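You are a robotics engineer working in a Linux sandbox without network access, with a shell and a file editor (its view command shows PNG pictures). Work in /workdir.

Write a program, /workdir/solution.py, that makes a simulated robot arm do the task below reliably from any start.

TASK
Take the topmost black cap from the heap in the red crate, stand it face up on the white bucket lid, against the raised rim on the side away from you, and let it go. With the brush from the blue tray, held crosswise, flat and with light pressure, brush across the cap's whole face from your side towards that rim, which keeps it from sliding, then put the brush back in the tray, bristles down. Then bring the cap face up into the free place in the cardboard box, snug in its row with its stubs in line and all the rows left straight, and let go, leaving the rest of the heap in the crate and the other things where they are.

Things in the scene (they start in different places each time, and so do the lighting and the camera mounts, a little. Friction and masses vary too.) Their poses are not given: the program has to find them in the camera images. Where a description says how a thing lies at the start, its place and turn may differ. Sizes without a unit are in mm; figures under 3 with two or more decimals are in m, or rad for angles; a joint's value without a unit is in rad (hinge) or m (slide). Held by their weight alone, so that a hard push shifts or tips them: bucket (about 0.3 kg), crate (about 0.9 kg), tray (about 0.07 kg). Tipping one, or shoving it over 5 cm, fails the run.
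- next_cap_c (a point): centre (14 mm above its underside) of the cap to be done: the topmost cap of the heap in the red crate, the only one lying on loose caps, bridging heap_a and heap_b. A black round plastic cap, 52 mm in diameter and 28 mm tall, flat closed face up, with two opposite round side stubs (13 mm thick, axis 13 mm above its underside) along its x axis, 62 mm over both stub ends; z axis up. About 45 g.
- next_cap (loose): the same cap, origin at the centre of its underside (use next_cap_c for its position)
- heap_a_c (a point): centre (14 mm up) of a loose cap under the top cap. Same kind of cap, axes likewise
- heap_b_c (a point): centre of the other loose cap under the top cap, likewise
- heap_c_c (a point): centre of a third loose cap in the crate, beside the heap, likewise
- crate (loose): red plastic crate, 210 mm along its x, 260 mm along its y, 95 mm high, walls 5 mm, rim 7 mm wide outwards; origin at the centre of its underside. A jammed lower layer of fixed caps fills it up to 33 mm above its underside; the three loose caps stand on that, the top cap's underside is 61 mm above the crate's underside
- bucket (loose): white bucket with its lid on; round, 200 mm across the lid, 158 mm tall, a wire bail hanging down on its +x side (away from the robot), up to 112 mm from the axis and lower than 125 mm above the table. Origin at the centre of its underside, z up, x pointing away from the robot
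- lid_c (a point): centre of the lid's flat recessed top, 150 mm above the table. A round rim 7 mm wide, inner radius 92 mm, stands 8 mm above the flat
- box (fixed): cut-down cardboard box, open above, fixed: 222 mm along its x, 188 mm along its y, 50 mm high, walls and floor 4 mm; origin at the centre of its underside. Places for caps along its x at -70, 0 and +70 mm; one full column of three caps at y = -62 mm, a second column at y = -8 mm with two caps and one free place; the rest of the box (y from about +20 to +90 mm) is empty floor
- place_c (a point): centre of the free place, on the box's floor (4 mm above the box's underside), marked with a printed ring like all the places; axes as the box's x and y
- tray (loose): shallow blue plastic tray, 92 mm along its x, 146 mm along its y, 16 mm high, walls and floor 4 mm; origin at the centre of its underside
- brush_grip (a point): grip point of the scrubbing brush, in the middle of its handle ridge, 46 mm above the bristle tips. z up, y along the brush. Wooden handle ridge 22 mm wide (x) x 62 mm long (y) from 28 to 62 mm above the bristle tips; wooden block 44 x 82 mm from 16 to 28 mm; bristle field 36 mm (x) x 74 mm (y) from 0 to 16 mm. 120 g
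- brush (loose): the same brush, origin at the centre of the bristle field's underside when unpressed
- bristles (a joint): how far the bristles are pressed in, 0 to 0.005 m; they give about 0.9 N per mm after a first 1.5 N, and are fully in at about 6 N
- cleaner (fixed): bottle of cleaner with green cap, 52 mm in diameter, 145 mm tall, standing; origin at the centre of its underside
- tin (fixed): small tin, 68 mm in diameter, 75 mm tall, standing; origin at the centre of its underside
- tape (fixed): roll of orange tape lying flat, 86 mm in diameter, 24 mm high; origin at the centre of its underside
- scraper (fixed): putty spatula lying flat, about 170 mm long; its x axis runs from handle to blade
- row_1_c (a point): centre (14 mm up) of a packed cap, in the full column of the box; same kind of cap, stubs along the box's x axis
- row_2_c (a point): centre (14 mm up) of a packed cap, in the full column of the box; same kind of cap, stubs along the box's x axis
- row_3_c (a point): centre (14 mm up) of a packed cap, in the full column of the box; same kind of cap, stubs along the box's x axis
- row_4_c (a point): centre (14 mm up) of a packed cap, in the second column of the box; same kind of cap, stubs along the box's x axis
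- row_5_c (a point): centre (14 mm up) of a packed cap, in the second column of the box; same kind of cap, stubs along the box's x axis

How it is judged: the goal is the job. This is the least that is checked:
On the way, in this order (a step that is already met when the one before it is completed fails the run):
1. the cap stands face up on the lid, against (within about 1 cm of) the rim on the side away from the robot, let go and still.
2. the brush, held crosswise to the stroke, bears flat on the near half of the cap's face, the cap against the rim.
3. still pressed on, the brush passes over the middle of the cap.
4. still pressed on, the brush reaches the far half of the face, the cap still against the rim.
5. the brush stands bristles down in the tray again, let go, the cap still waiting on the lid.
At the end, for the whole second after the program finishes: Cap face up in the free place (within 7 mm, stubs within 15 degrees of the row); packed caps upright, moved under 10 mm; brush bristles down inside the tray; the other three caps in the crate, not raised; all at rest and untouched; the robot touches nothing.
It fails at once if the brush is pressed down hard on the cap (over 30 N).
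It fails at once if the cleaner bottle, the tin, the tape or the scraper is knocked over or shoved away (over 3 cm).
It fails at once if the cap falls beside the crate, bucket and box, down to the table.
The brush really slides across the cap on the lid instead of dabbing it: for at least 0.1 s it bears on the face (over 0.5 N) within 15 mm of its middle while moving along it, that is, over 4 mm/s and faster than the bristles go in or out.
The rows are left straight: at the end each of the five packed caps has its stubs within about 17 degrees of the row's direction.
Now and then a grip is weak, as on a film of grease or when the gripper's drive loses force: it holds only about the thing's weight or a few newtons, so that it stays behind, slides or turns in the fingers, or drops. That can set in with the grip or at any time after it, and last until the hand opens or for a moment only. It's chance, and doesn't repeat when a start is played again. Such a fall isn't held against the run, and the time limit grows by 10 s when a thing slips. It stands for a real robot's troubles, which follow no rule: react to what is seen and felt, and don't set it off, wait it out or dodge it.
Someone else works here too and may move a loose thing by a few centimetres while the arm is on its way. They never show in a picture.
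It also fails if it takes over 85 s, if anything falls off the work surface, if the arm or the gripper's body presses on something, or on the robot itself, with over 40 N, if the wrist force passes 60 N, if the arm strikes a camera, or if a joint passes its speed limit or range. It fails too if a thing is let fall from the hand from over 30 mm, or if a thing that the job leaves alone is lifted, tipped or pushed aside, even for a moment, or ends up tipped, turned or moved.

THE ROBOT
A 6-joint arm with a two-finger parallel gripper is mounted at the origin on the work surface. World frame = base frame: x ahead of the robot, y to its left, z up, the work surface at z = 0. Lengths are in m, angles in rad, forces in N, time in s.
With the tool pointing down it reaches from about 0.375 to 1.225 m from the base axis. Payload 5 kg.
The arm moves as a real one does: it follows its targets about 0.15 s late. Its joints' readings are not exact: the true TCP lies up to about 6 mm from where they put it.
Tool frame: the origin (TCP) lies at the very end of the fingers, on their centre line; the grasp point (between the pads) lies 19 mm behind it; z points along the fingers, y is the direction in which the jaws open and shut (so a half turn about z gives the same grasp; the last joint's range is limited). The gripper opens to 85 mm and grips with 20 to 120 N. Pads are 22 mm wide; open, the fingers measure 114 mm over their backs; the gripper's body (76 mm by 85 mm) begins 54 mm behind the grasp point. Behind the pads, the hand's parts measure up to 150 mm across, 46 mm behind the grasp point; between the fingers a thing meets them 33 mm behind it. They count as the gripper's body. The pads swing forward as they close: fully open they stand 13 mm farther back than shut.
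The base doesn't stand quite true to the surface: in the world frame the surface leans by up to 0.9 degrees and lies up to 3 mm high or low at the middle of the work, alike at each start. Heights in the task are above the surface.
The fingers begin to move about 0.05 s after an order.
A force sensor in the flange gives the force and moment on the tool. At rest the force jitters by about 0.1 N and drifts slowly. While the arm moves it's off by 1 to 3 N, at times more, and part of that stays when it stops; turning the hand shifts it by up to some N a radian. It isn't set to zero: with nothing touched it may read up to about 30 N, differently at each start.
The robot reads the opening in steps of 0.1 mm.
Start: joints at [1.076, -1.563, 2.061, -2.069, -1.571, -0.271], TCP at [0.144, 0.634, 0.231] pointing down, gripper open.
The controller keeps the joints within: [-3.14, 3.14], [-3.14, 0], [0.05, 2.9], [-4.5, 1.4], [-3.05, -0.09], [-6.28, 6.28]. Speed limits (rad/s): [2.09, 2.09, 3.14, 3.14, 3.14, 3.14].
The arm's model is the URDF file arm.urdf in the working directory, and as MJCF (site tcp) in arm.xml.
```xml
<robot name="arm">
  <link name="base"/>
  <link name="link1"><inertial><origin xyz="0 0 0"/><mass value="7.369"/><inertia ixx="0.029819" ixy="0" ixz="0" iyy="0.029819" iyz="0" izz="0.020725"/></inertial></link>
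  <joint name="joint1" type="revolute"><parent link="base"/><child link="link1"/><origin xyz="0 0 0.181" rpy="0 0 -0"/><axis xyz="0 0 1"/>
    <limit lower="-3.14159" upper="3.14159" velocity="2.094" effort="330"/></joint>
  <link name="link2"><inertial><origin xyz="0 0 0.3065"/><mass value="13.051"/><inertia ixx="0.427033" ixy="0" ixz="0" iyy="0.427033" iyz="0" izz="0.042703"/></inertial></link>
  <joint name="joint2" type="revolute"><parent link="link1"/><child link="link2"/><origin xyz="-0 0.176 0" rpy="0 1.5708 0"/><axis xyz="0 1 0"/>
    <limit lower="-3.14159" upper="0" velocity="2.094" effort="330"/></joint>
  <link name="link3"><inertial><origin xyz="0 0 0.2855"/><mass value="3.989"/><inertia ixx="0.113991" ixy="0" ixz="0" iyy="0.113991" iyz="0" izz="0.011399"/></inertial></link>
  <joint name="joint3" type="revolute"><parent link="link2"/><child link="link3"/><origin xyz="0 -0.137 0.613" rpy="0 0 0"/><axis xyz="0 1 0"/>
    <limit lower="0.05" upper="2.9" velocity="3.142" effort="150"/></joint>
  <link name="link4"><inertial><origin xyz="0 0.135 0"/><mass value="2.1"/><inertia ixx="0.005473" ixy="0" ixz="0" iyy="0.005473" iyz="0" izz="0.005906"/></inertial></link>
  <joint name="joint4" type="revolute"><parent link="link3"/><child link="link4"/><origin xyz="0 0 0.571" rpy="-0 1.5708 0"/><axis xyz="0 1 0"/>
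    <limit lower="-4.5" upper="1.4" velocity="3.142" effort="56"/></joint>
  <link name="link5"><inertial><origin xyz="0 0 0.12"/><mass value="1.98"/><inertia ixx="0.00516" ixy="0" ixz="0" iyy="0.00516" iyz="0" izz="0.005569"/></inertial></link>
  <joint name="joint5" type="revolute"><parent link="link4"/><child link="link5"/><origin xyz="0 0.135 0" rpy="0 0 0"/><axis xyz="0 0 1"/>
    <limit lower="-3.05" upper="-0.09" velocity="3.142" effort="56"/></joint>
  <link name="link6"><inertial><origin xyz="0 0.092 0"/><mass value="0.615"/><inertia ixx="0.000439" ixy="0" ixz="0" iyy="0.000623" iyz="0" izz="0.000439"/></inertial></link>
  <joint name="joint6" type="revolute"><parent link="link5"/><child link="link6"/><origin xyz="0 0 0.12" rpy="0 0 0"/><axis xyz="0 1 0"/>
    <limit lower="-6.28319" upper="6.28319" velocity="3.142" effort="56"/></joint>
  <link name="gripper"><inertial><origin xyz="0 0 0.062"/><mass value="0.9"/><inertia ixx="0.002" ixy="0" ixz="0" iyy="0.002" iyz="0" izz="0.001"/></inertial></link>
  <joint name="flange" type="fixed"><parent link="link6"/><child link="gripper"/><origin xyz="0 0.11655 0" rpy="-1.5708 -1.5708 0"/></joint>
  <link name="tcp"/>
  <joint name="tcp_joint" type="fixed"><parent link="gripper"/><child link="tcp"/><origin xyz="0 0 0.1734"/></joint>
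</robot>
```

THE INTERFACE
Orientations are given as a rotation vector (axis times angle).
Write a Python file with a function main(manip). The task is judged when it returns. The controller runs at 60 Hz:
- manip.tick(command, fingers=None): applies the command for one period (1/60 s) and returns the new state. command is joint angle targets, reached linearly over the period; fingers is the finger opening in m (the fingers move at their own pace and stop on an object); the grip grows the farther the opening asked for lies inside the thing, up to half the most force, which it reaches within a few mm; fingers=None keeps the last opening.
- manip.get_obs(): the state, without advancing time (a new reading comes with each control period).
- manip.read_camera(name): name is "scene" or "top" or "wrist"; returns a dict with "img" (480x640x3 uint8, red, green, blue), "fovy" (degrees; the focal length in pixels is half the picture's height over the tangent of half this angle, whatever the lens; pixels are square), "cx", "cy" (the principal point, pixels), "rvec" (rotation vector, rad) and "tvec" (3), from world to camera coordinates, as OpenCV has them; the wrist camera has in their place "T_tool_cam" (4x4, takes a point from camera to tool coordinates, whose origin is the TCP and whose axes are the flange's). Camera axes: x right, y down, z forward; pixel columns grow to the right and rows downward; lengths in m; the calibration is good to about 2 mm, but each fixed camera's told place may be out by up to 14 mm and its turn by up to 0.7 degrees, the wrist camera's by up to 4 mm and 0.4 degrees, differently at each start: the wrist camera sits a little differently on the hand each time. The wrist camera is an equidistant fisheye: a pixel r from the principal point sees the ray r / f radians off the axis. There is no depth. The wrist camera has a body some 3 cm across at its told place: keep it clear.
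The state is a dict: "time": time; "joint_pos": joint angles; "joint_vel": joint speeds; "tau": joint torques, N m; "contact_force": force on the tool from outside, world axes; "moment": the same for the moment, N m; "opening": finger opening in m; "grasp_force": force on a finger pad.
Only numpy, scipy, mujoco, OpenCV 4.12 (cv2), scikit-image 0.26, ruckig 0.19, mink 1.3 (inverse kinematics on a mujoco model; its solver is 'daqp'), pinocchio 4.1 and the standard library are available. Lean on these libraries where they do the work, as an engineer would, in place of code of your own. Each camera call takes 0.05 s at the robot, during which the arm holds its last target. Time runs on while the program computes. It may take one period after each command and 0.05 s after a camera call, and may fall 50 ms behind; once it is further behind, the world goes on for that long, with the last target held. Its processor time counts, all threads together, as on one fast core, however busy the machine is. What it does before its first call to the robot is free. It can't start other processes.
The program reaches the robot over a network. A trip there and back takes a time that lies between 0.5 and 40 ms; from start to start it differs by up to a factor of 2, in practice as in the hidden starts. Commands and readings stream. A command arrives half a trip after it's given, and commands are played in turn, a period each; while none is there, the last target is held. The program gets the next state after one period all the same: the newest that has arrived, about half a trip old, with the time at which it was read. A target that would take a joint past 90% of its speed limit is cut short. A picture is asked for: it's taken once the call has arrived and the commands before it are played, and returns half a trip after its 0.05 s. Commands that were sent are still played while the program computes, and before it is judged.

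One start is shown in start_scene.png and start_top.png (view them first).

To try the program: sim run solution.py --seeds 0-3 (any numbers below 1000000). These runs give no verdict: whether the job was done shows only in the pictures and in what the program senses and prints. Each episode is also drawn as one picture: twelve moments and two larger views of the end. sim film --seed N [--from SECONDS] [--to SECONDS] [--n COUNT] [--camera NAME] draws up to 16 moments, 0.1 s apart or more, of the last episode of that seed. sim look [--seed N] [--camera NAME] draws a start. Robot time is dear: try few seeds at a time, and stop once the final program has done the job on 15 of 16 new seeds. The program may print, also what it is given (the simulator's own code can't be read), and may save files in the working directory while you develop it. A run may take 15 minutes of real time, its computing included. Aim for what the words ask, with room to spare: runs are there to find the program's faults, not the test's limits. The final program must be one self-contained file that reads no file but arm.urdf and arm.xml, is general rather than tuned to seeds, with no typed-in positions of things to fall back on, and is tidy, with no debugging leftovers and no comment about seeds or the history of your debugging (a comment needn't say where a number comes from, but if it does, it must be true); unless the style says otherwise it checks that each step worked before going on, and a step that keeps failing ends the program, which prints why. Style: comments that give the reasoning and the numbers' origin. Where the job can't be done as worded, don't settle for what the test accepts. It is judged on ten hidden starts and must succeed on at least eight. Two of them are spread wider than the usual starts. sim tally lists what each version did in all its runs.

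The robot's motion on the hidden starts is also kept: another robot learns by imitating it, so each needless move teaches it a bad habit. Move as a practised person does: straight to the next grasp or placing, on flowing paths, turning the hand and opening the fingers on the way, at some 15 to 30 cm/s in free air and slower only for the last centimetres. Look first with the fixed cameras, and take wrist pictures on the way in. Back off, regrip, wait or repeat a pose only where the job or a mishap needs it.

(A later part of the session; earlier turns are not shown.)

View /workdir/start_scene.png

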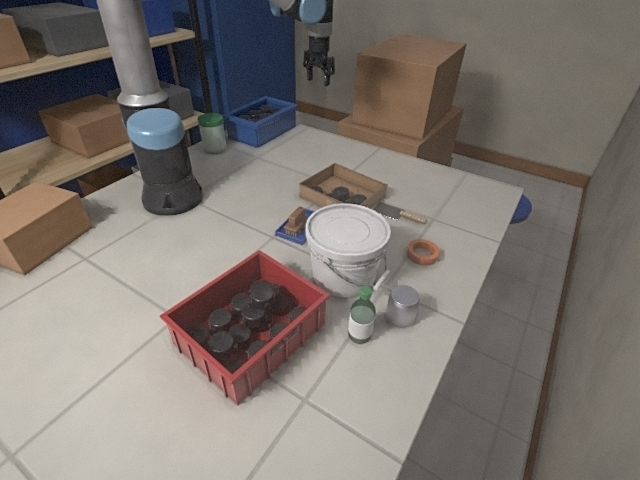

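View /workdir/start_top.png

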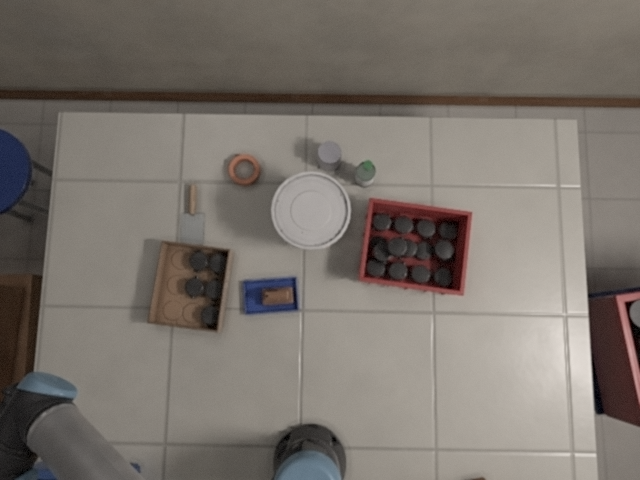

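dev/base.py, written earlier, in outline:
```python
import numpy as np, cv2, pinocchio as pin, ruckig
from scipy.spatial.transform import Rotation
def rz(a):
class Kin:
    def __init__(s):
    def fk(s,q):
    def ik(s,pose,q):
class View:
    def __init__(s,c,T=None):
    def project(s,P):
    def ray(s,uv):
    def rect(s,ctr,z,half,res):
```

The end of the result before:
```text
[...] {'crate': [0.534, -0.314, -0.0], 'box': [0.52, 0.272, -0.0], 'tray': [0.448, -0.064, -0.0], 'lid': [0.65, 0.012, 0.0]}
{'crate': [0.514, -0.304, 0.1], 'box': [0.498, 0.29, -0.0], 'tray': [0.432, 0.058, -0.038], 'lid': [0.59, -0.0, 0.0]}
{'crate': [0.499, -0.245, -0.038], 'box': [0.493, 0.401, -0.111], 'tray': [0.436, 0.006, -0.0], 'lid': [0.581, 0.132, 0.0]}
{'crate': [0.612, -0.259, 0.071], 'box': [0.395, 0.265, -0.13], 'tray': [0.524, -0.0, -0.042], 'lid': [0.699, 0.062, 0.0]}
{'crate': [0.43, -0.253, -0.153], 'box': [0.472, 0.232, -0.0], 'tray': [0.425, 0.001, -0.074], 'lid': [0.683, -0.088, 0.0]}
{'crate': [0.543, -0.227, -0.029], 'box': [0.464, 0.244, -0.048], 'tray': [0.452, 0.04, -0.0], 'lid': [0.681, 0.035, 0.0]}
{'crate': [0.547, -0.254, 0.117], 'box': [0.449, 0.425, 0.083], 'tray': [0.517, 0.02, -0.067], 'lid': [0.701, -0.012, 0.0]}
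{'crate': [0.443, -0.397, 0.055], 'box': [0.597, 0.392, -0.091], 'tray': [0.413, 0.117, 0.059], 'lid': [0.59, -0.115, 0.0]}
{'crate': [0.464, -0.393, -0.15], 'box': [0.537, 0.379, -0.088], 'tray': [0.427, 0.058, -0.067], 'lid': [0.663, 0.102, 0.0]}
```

```bash
cd /workdir; time sim run dev/survey.py --seeds 5-6; ls data pics
```

```text
seed 5: ran (25.26 s, 0.15 s of it while the program computed)
  peaks (forces smoothed over 0.04 s; joint_speed as a share of its limit): {'wrist_N': 2.58, 'joint_speed': 0.48}
  printed:
    [0.14425936 0.63381503 0.231351   1.34704673]
    {'crate': array([ 0.49936182, -0.24459088, -0.03844259]), 'box': array([ 0.4933902 ,  0.40051221, -0.11065722]), 'tray': array([ 0.436,  0.006, -0.   ]), 'lid': array([0.58149999, 0.13150001, 0.        ])}
    14048
seed 6: ran (25.09 s, 0.18 s of it while the program computed)
  peaks (forces smoothed over 0.04 s; joint_speed as a share of its limit): {'wrist_N': 2.75, 'joint_speed': 0.48}
  printed:
    [0.14428762 0.63379884 0.23135086 1.34695898]
    {'crate': array([ 0.61181726, -0.25944165,  0.07130747]), 'box': array([ 0.39461713,  0.26539777, -0.12970256]), 'tray': array([ 5.24415955e-01, -1.72729492e-05, -4.16425808e-02]), 'lid': array([0.69850004, 0.0625    , 0.        ])}
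    14138
seed 5 drawn, picture: /workdir/pics/film_14_5.png
seed 6 drawn, picture: /workdir/pics/film_14_6.png
2 run
data:
s0.pkl
s1.pkl
s10.pkl
s11.pkl
s2.pkl
s3.pkl
s4.pkl
s5.pkl
s6.pkl
s7.pkl
s8.pkl
s9.pkl
survey_14048.pkl
survey_14138.pkl

pics:
all_scene.png
all_top.png
film_14_5.png
film_14_6.png
look_1.png
look_2.png
look_3.png
w.png
z.png

real	1m30.592s
user	0m0.061s
sys	0m0.024s
```

```bash
cd /workdir; python3 - <<'E'
import pickle,cv2,numpy as np
for n in (14048,14138):
    log,pics,S=pickle.load(open(f'data/survey_{n}.pkl','rb'))
    ims=[p[2]['img'][...,::-1] for p in pics if p[0]=='wrist' and p[1]!='start']
    print(len(ims),[(p[1],round(p[3]['time'],3),round(p[4]['time'],3),round(log[min(p[5],len(log)-1)][2]['time'],3)) for p in pics], pics[0][2].keys())
    sel=[ims[i] for i in (0,2,4,5,9,10,13,14,17)]
    cv2.imwrite(f'pics/sv{n}.png',np.vstack([np.hstack(sel[r*3:r*3+3]) for r in range(3)]))
E
python3 -c "import matplotlib"
```

View /workdir/pics/sv14048.png

View /workdir/pics/sv14138.png

View /workdir/pics/film_14_5.png

```text
18 [('start', 0.0, 0.058, 0.283), ('start', 0.058, 0.125, 0.283), ('start', 0.125, 0.2, 0.283), ('move', 3.65, 3.717, 3.733), ('move', 4.45, 4.517, 4.533), ('crate', 5.583, 5.65, 5.667), ('move', 5.883, 5.958, 5.975), ('crate', 6.525, 6.592, 6.608), ('crate', 7.325, 7.392, 7.408), ('crate', 8.925, 8.992, 9.008), ('move', 11.158, 11.225, 11.242), ('move', 11.608, 11.683, 11.7), ('lid', 12.6, 12.667, 12.683), ('lid', 13.4, 13.467, 13.483), ('lid', 15.817, 15.883, 15.9), ('tray', 17.5, 17.575, 17.592), ('tray', 18.542, 18.608, 18.625), ('move', 20.292, 20.358, 20.375), ('box', 21.758, 21.825, 21.842), ('box', 22.992, 23.058, 23.075), ('box', 23.792, 23.867, 23.792)] dict_keys(['img', 'fovy', 'cx', 'cy', 'rvec', 'tvec'])
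18 [('start', 0.0, 0.192, 0.425), ('start', 0.192, 0.267, 0.425), ('start', 0.267, 0.35, 0.425), ('move', 4.025, 4.108, 4.125), ('move', 4.892, 4.967, 4.983), ('crate', 6.083, 6.167, 6.183), ('move', 6.4, 6.483, 6.5), ('crate', 7.05, 7.125, 7.142), ('crate', 7.858, 7.942, 7.958), ('crate', 9.475, 9.558, 9.575), ('move', 11.592, 11.667, 11.683), ('move', 12.0, 12.083, 12.1), ('lid', 12.933, 13.017, 13.033), ('lid', 13.75, 13.825, 13.842), ('lid', 16.175, 16.258, 16.275), ('tray', 17.875, 17.958, 17.975), ('tray', 18.925, 19.0, 19.017), ('move', 20.417, 20.5, 20.517), ('box', 21.633, 21.717, 21.733), ('box', 22.883, 22.958, 22.975), ('box', 23.692, 23.775, 23.692)] dict_keys(['img', 'fovy', 'cx', 'cy', 'rvec', 'tvec'])
Traceback (most recent call last):
  File "<string>", line 1, in <module>
    import matplotlib
ModuleNotFoundError: No module named 'matplotlib'
```

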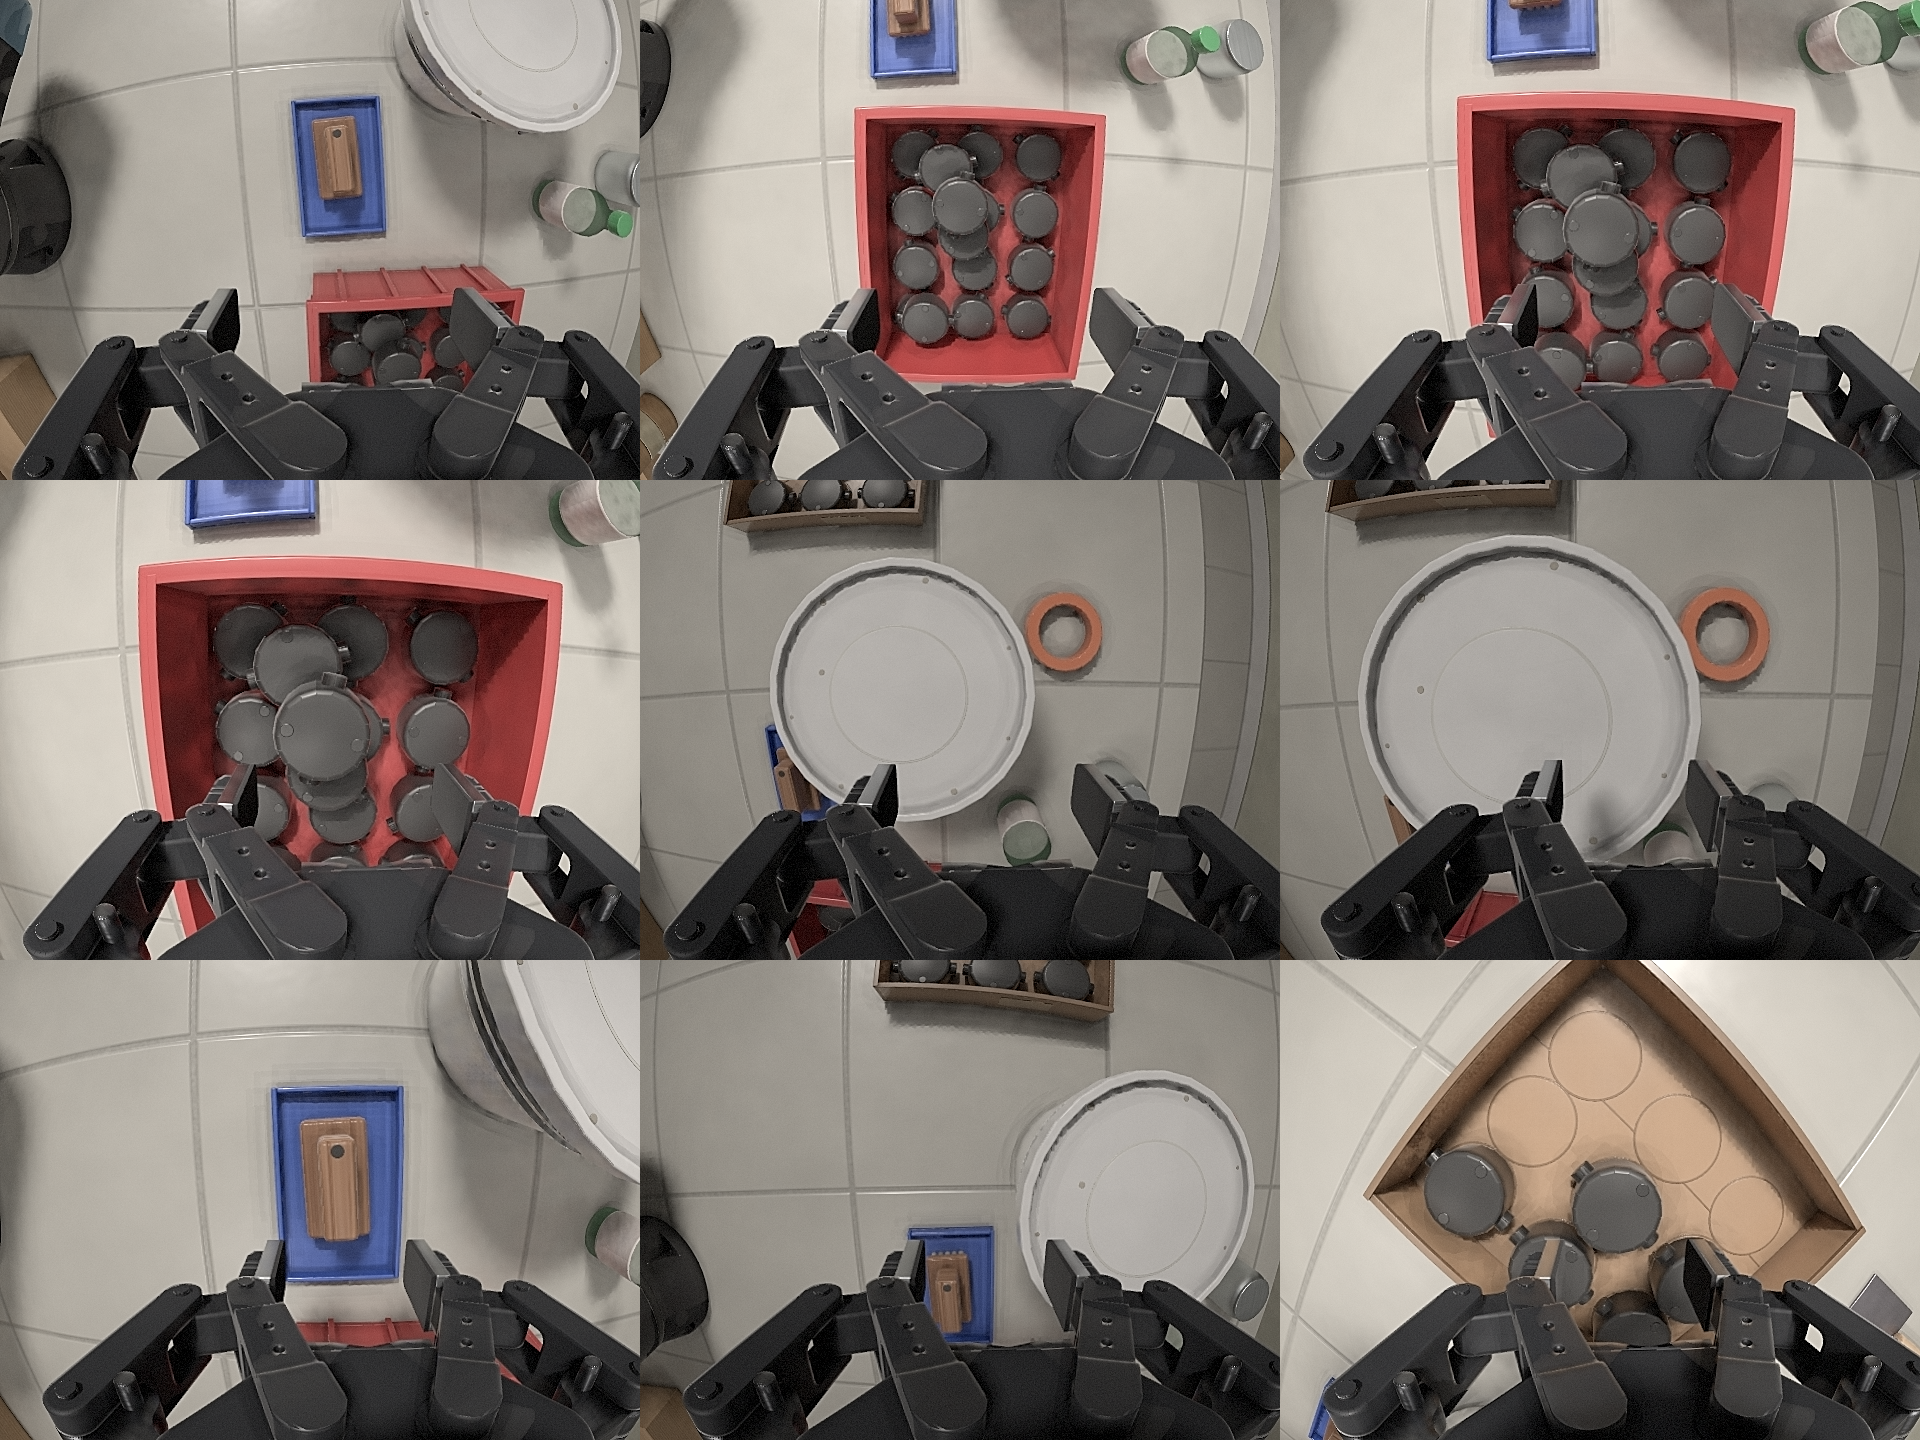

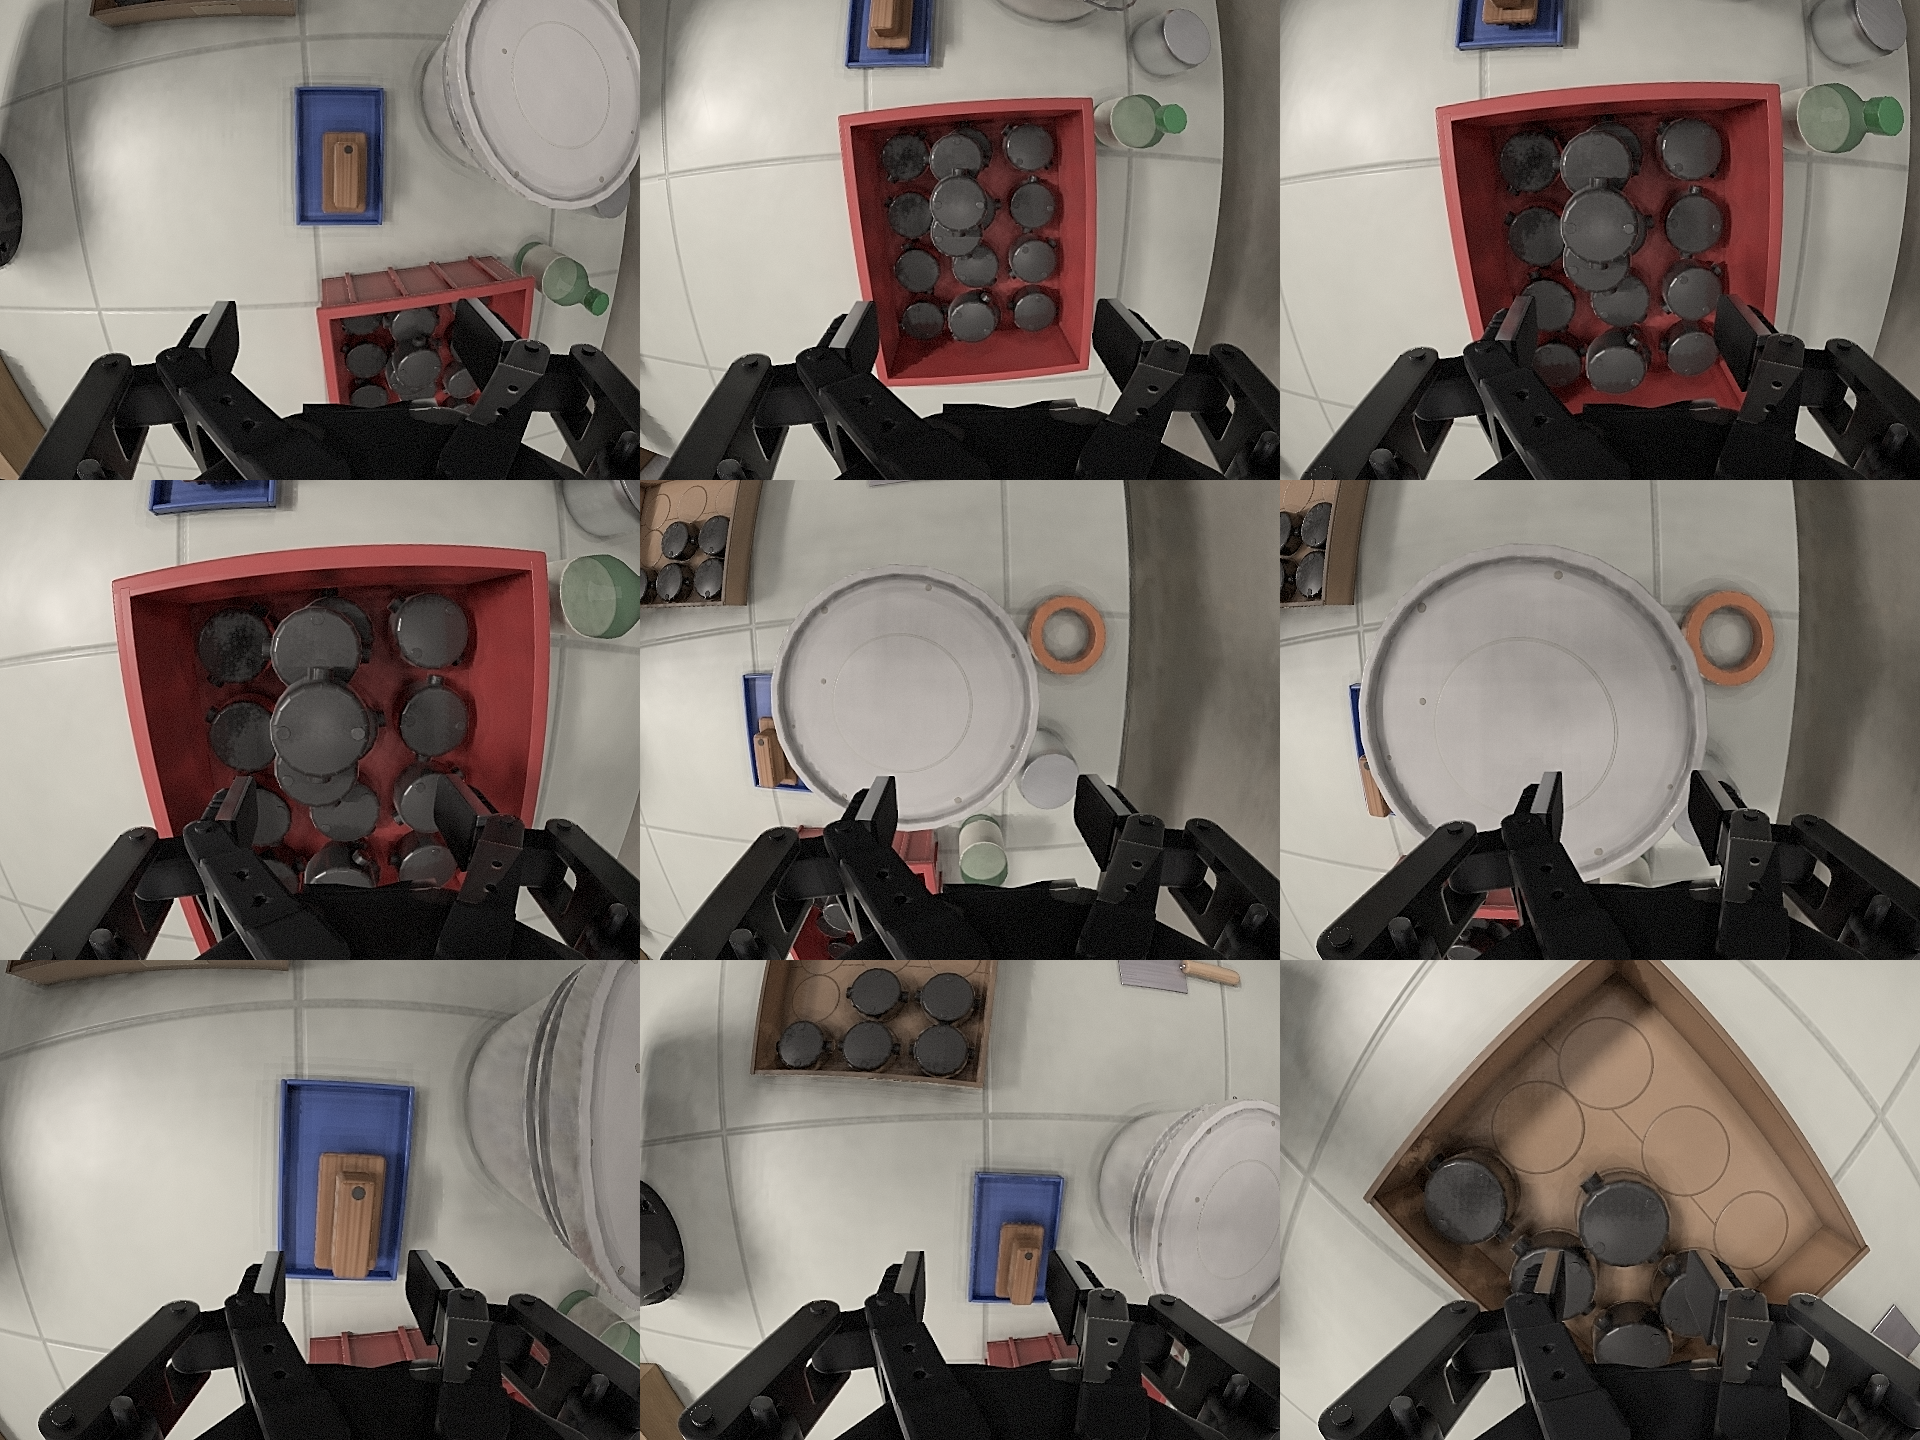

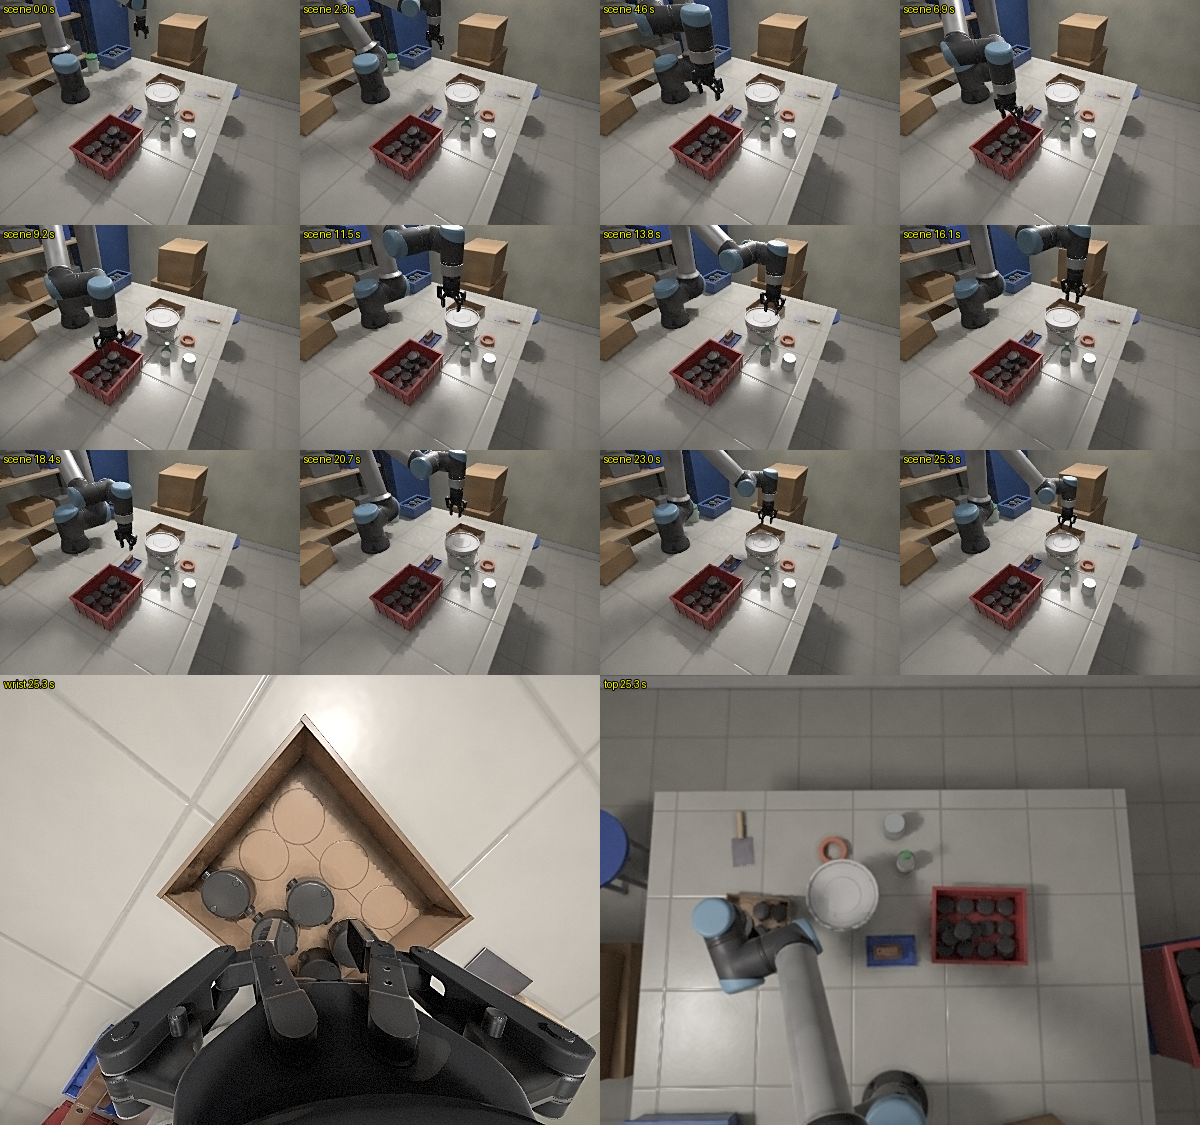

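```bash
cd /workdir; cat > dev/plot.py <<'E'
import numpy as np,cv2
def plot(name,t,panels,W=1800,H=260):
    out=[]
    t=np.asarray(t)
    for title,Y in panels:
        Y=np.asarray(Y,float).reshape(len(t),-1); im=np.full((H,W,3),255,'u1'); lo,hi=Y.min(),Y.max()+1e-9
        X=70+(t-t[0])/(t[-1]-t[0])*(W-80)
        st=1 if t[-1]-t[0]>6 else .2
        for s in np.arange(np.ceil(t[0]/st)*st,t[-1],st):
            x=int(70+(s-t[0])/(t[-1]-t[0])*(W-80)); cv2.line(im,(x,0),(x,H),(225,)*3); cv2.putText(im,'%g'%round(s,1),(x,H-3),0,.4,(0,0,0))
        for v in np.linspace(lo,hi,6):
            y=int(H-18-(v-lo)/(hi-lo)*(H-36)); cv2.line(im,(70,y),(W,y),(225,)*3); cv2.putText(im,'%.4g'%v,(2,y),0,.4,(0,0,0))
        for k in range(Y.shape[1]):
            cv2.polylines(im,[np.c_[X,H-18-(Y[:,k]-lo)/(hi-lo)*(H-36)].astype('i4')],False,[(0,0,255),(0,160,0),(255,0,0),(0,0,0),(200,0,200),(0,200,200)][k],1,cv2.LINE_AA)
        cv2.putText(im,title,(80,13),0,.5,(0,0,0)); out.append(im)
    cv2.imwrite(name,np.vstack(out))
E
cd dev; python3 - <<'E'
import pickle;from base import *;from plot import plot
K=Kin()
log,pics,S=pickle.load(open('../data/survey_14048.pkl','rb'))
t=np.array([l[2]['time'] for l in log]);P=np.array([K.fk(l[2]['joint_pos'])[:3,3] for l in log]);C=np.array([l[0][:3] for l in log]);F=np.array([l[2]['contact_force'] for l in log])
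V=np.gradient(P,axis=0)/np.maximum(np.gradient(t),1e-3)[:,None]
log2=pickle.load(open('../data/survey_14138.pkl','rb'))[0];F2=np.array([l[2]['contact_force'] for l in log2]);F2=np.resize(F2,F.shape)
plot('../pics/p.png',t,[('vel',V),('err',P-C),('F',F-F[0]),('F2',F2-F2[0]),('open',[l[2]['opening'] for l in log])])
for p in pics:
    if p[0]=='wrist' and p[1] not in('move','start'): print(((P-C)[p[5]-1]*1e3).round(2),p[2]['T_tool_cam'][:3,3], p[3]['opening'])
i=pics[3][5]; print(np.c_[t,V,P-C][i-4:i+22].round(4))
E
```

View /workdir/pics/p.png

```text
[-0.    0.01 -0.02] [ 0.06615221 -0.01031316 -0.14201293] 0.085386
[-0.05  0.05  0.19] [ 0.06615221 -0.01031316 -0.14201293] 0.072011
[-0.05  0.04  0.18] [ 0.06615221 -0.01031316 -0.14201293] 0.072011
[-0.01 -0.01  0.01] [ 0.06615221 -0.01031316 -0.14201293] 0.072011
[-0.02 -0.05 -0.01] [ 0.06615221 -0.01031316 -0.14201293] 0.072011
[-0.06 -0.01  0.2 ] [ 0.06615221 -0.01031316 -0.14201293] 0.052002
[  0.54  -0.03 -24.85] [ 0.06615221 -0.01031316 -0.14201293] 0.022042
[0.06 0.04 0.01] [ 0.06615221 -0.01031316 -0.14201293] 0.049969
[-0.03  0.02  0.19] [ 0.06615221 -0.01031316 -0.14201293] 0.049969
[-0.01 -0.04 -0.04] [ 0.06615221 -0.01031316 -0.14201293] 0.049969
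[-0.03 -0.02  0.05] [ 0.06615221 -0.01031316 -0.14201293] 0.049969
[-0.04 -0.03  0.12] [ 0.06615221 -0.01031316 -0.14201293] 0.049969
[[ 3.6000e+00  1.1140e-01 -2.6440e-01  1.2300e-02 -1.6700e-02  4.1300e-02
  -1.7000e-03]
 [ 3.6167e+00  1.1000e-01 -2.6270e-01  1.1700e-02 -1.6500e-02  4.0900e-02
  -1.7000e-03]
 [ 3.6333e+00  1.0890e-01 -2.6070e-01  1.2600e-02 -1.6400e-02  4.0500e-02
  -1.7000e-03]
 [ 3.6500e+00  1.0380e-01 -2.4830e-01  1.1500e-02 -1.6200e-02  4.0000e-02
  -1.6000e-03]
 [ 3.7333e+00  9.9800e-02 -2.3870e-01  1.1100e-02 -9.3000e-03  2.3300e-02
  -9.0000e-04]
 [ 3.7500e+00  7.7200e-02 -1.8850e-01  8.5000e-03 -9.5000e-03  2.3700e-02
  -9.0000e-04]
 [ 3.7667e+00  6.5700e-02 -1.6440e-01  5.9000e-03 -9.9000e-03  2.4500e-02
  -1.0000e-03]
 [ 3.7833e+00  5.9700e-02 -1.4870e-01  5.8000e-03 -1.0400e-02  2.5700e-02
  -1.0000e-03]
 [ 3.8000e+00  5.7100e-02 -1.4380e-01  5.1000e-03 -1.1000e-02  2.6900e-02
  -1.1000e-03]
 [ 3.8167e+00  5.8500e-02 -1.4540e-01  4.3000e-03 -1.1500e-02  2.8000e-02
  -1.2000e-03]
 [ 3.8333e+00  6.2500e-02 -1.5230e-01  5.2000e-03 -1.2000e-02  2.9100e-02
  -1.3000e-03]
 [ 3.8500e+00  6.6500e-02 -1.6070e-01  6.0000e-03 -1.2400e-02  2.9900e-02
  -1.3000e-03]
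 [ 3.8667e+00  7.1200e-02 -1.6970e-01  8.1000e-03 -1.2700e-02  3.0600e-02
  -1.4000e-03]
 [ 3.8833e+00  7.5300e-02 -1.7690e-01  9.2000e-03 -1.2900e-02  3.1000e-02
  -1.4000e-03]
 [ 3.9000e+00  7.7800e-02 -1.8210e-01  9.1000e-03 -1.3000e-02  3.1400e-02
  -1.4000e-03]
 [ 3.9167e+00  8.0400e-02 -1.8860e-01  9.9000e-03 -1.3100e-02  3.1500e-02
  -1.4000e-03]
 [ 3.9333e+00  8.2000e-02 -1.9190e-01  9.6000e-03 -1.3100e-02  3.1500e-02
  -1.4000e-03]
 [ 3.9500e+00  8.2000e-02 -1.9290e-01  9.2000e-03 -1.3000e-02  3.1400e-02
  -1.4000e-03]
 [ 3.9667e+00  8.3200e-02 -1.9550e-01  1.0000e-02 -1.3000e-02  3.1300e-02
  -1.3000e-03]
 [ 3.9833e+00  8.4000e-02 -1.9580e-01  1.0100e-02 -1.2800e-02  3.1000e-02
  -1.3000e-03]
 [ 4.0000e+00  8.3000e-02 -1.9590e-01  9.9000e-03 -1.2700e-02  3.0800e-02
  -1.3000e-03]
 [ 4.0167e+00  8.2400e-02 -1.9590e-01  8.8000e-03 -1.2600e-02  3.0400e-02
  -1.2000e-03]
 [ 4.0333e+00  8.2300e-02 -1.9330e-01  8.8000e-03 -1.2400e-02  3.0000e-02
  -1.3000e-03]
 [ 4.0500e+00  8.1900e-02 -1.9200e-01  1.0200e-02 -1.2200e-02  2.9600e-02
  -1.2000e-03]
 [ 4.0667e+00  8.0500e-02 -1.9150e-01  8.8000e-03 -1.2000e-02  2.9100e-02
  -1.2000e-03]
 [ 4.0833e+00  7.9600e-02 -1.8900e-01  8.6000e-03 -1.1800e-02  2.8700e-02
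  -1.2000e-03]]
```

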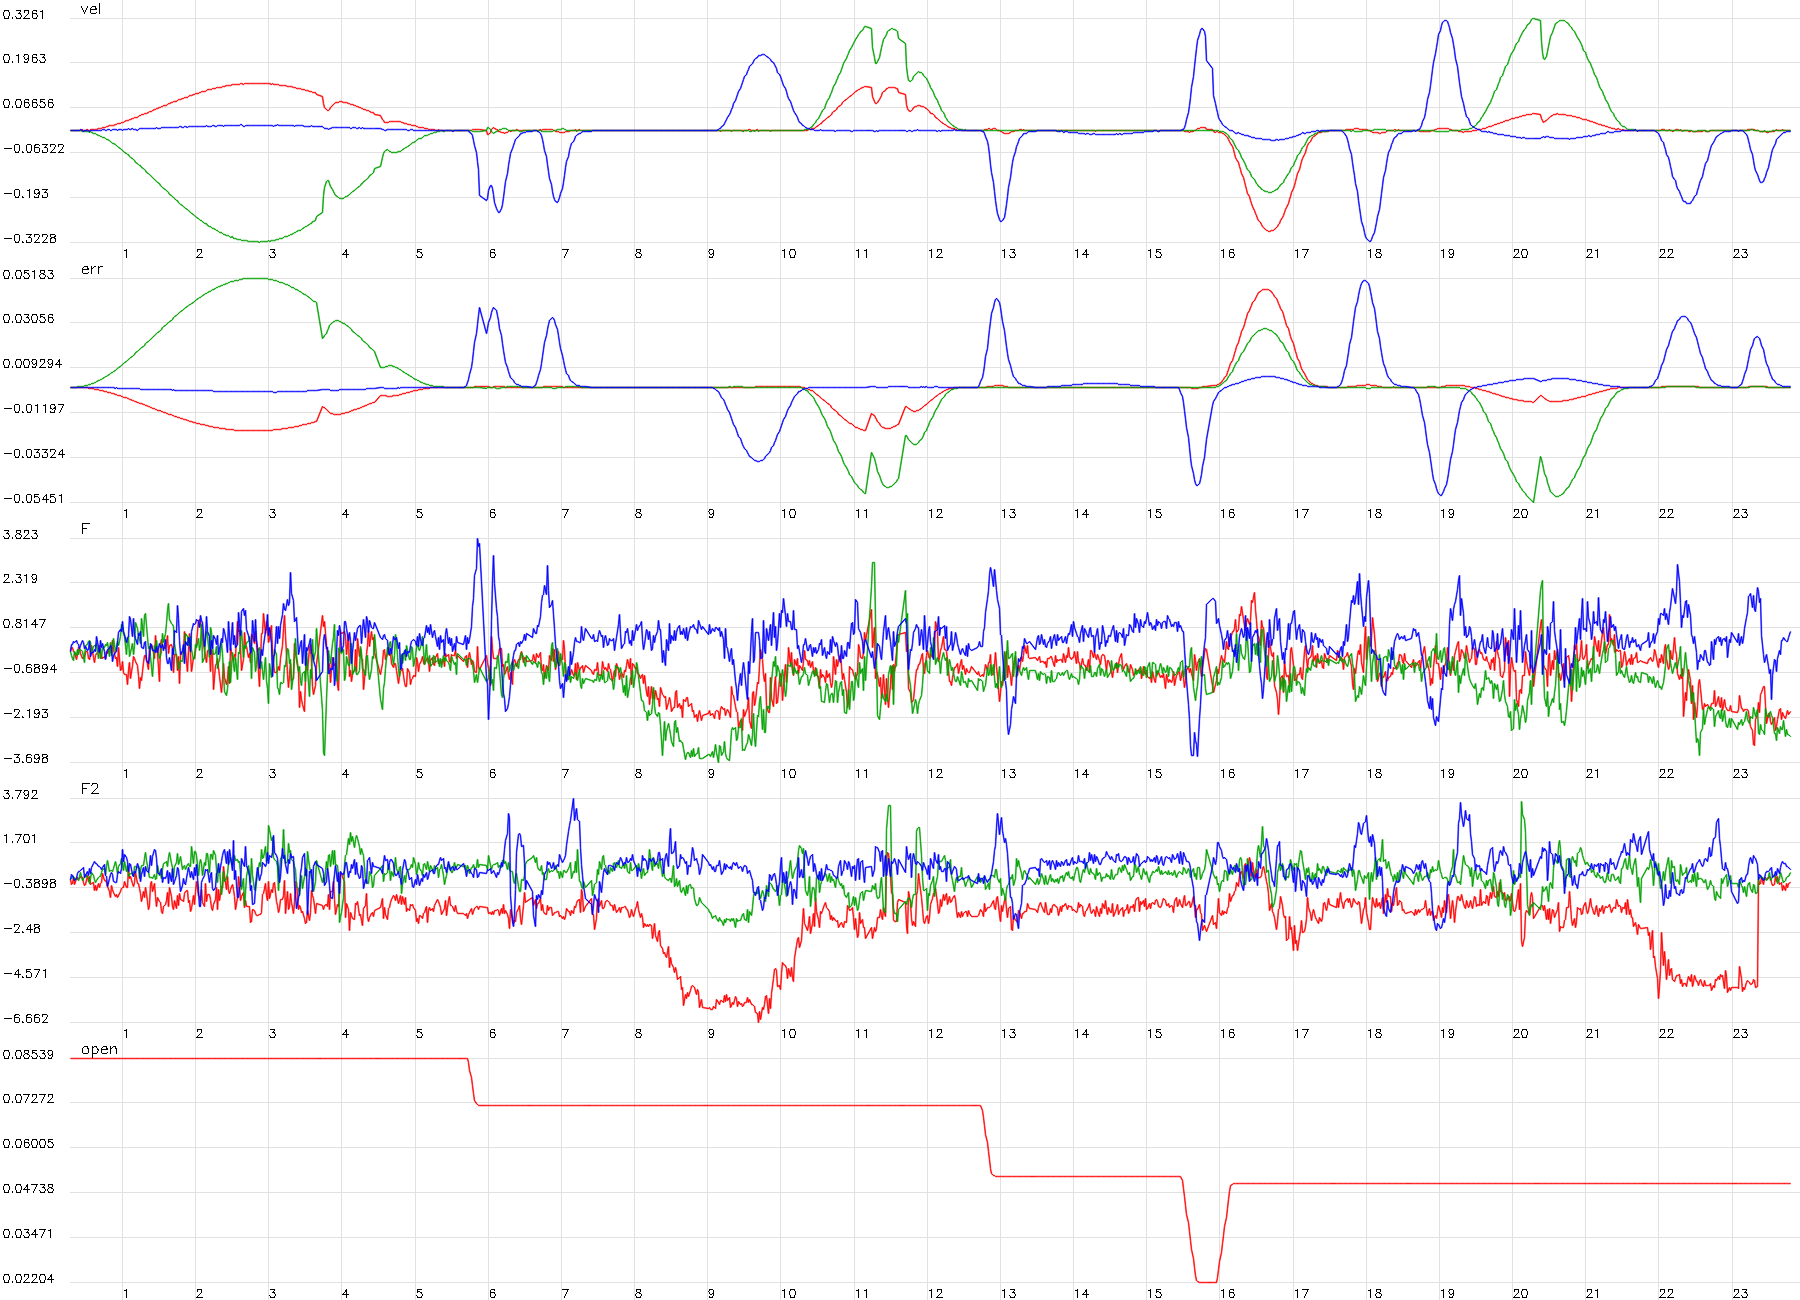

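```bash
cd /workdir/dev; python3 - <<'E'
import pickle;from base import *
K=Kin()
rows=[]
for n in (14048,14138):
    log,pics,S=pickle.load(open(f'../data/survey_{n}.pkl','rb'))
    W=[p for p in pics if p[0]=='wrist' and p[1]!='start']
    def V(i): p=W[i]; return View(p[2],K.fk(p[4]['joint_pos'])@p[2]['T_tool_cam'])
    def at(v,uv,z): r=v.ray(uv); return v.eye+r*(z-v.eye[2])/r[2]
    r=[]
    v=V(5); r.append(v.rect(at(v,(321,248),.089),.089,.045,.0002))
    v=V(2); r.append(v.rect(at(v,(319,205),.089),.089,.045,.0002))
    v=V(17); r.append(v.rect(at(v,(340,255),.032),.032,.045,.0002))
    v=V(13); r.append(v.rect(at(v,(342,235),.032),.032,.0675,.0003))
    rows.append(np.hstack([x[:450,:450] for x in r]))
d=pickle.load(open('../data/s5.pkl','rb'))['wrist']['img']
a=cv2.resize(d[275:400,160:535],None,fx=4.8,fy=4.8,interpolation=cv2.INTER_CUBIC)
im=np.vstack(rows+[a]);cv2.imwrite('../pics/z.png',(255*(im[...,::-1]/255.)**.7).astype('u1'))
E
```

View /workdir/pics/z.png

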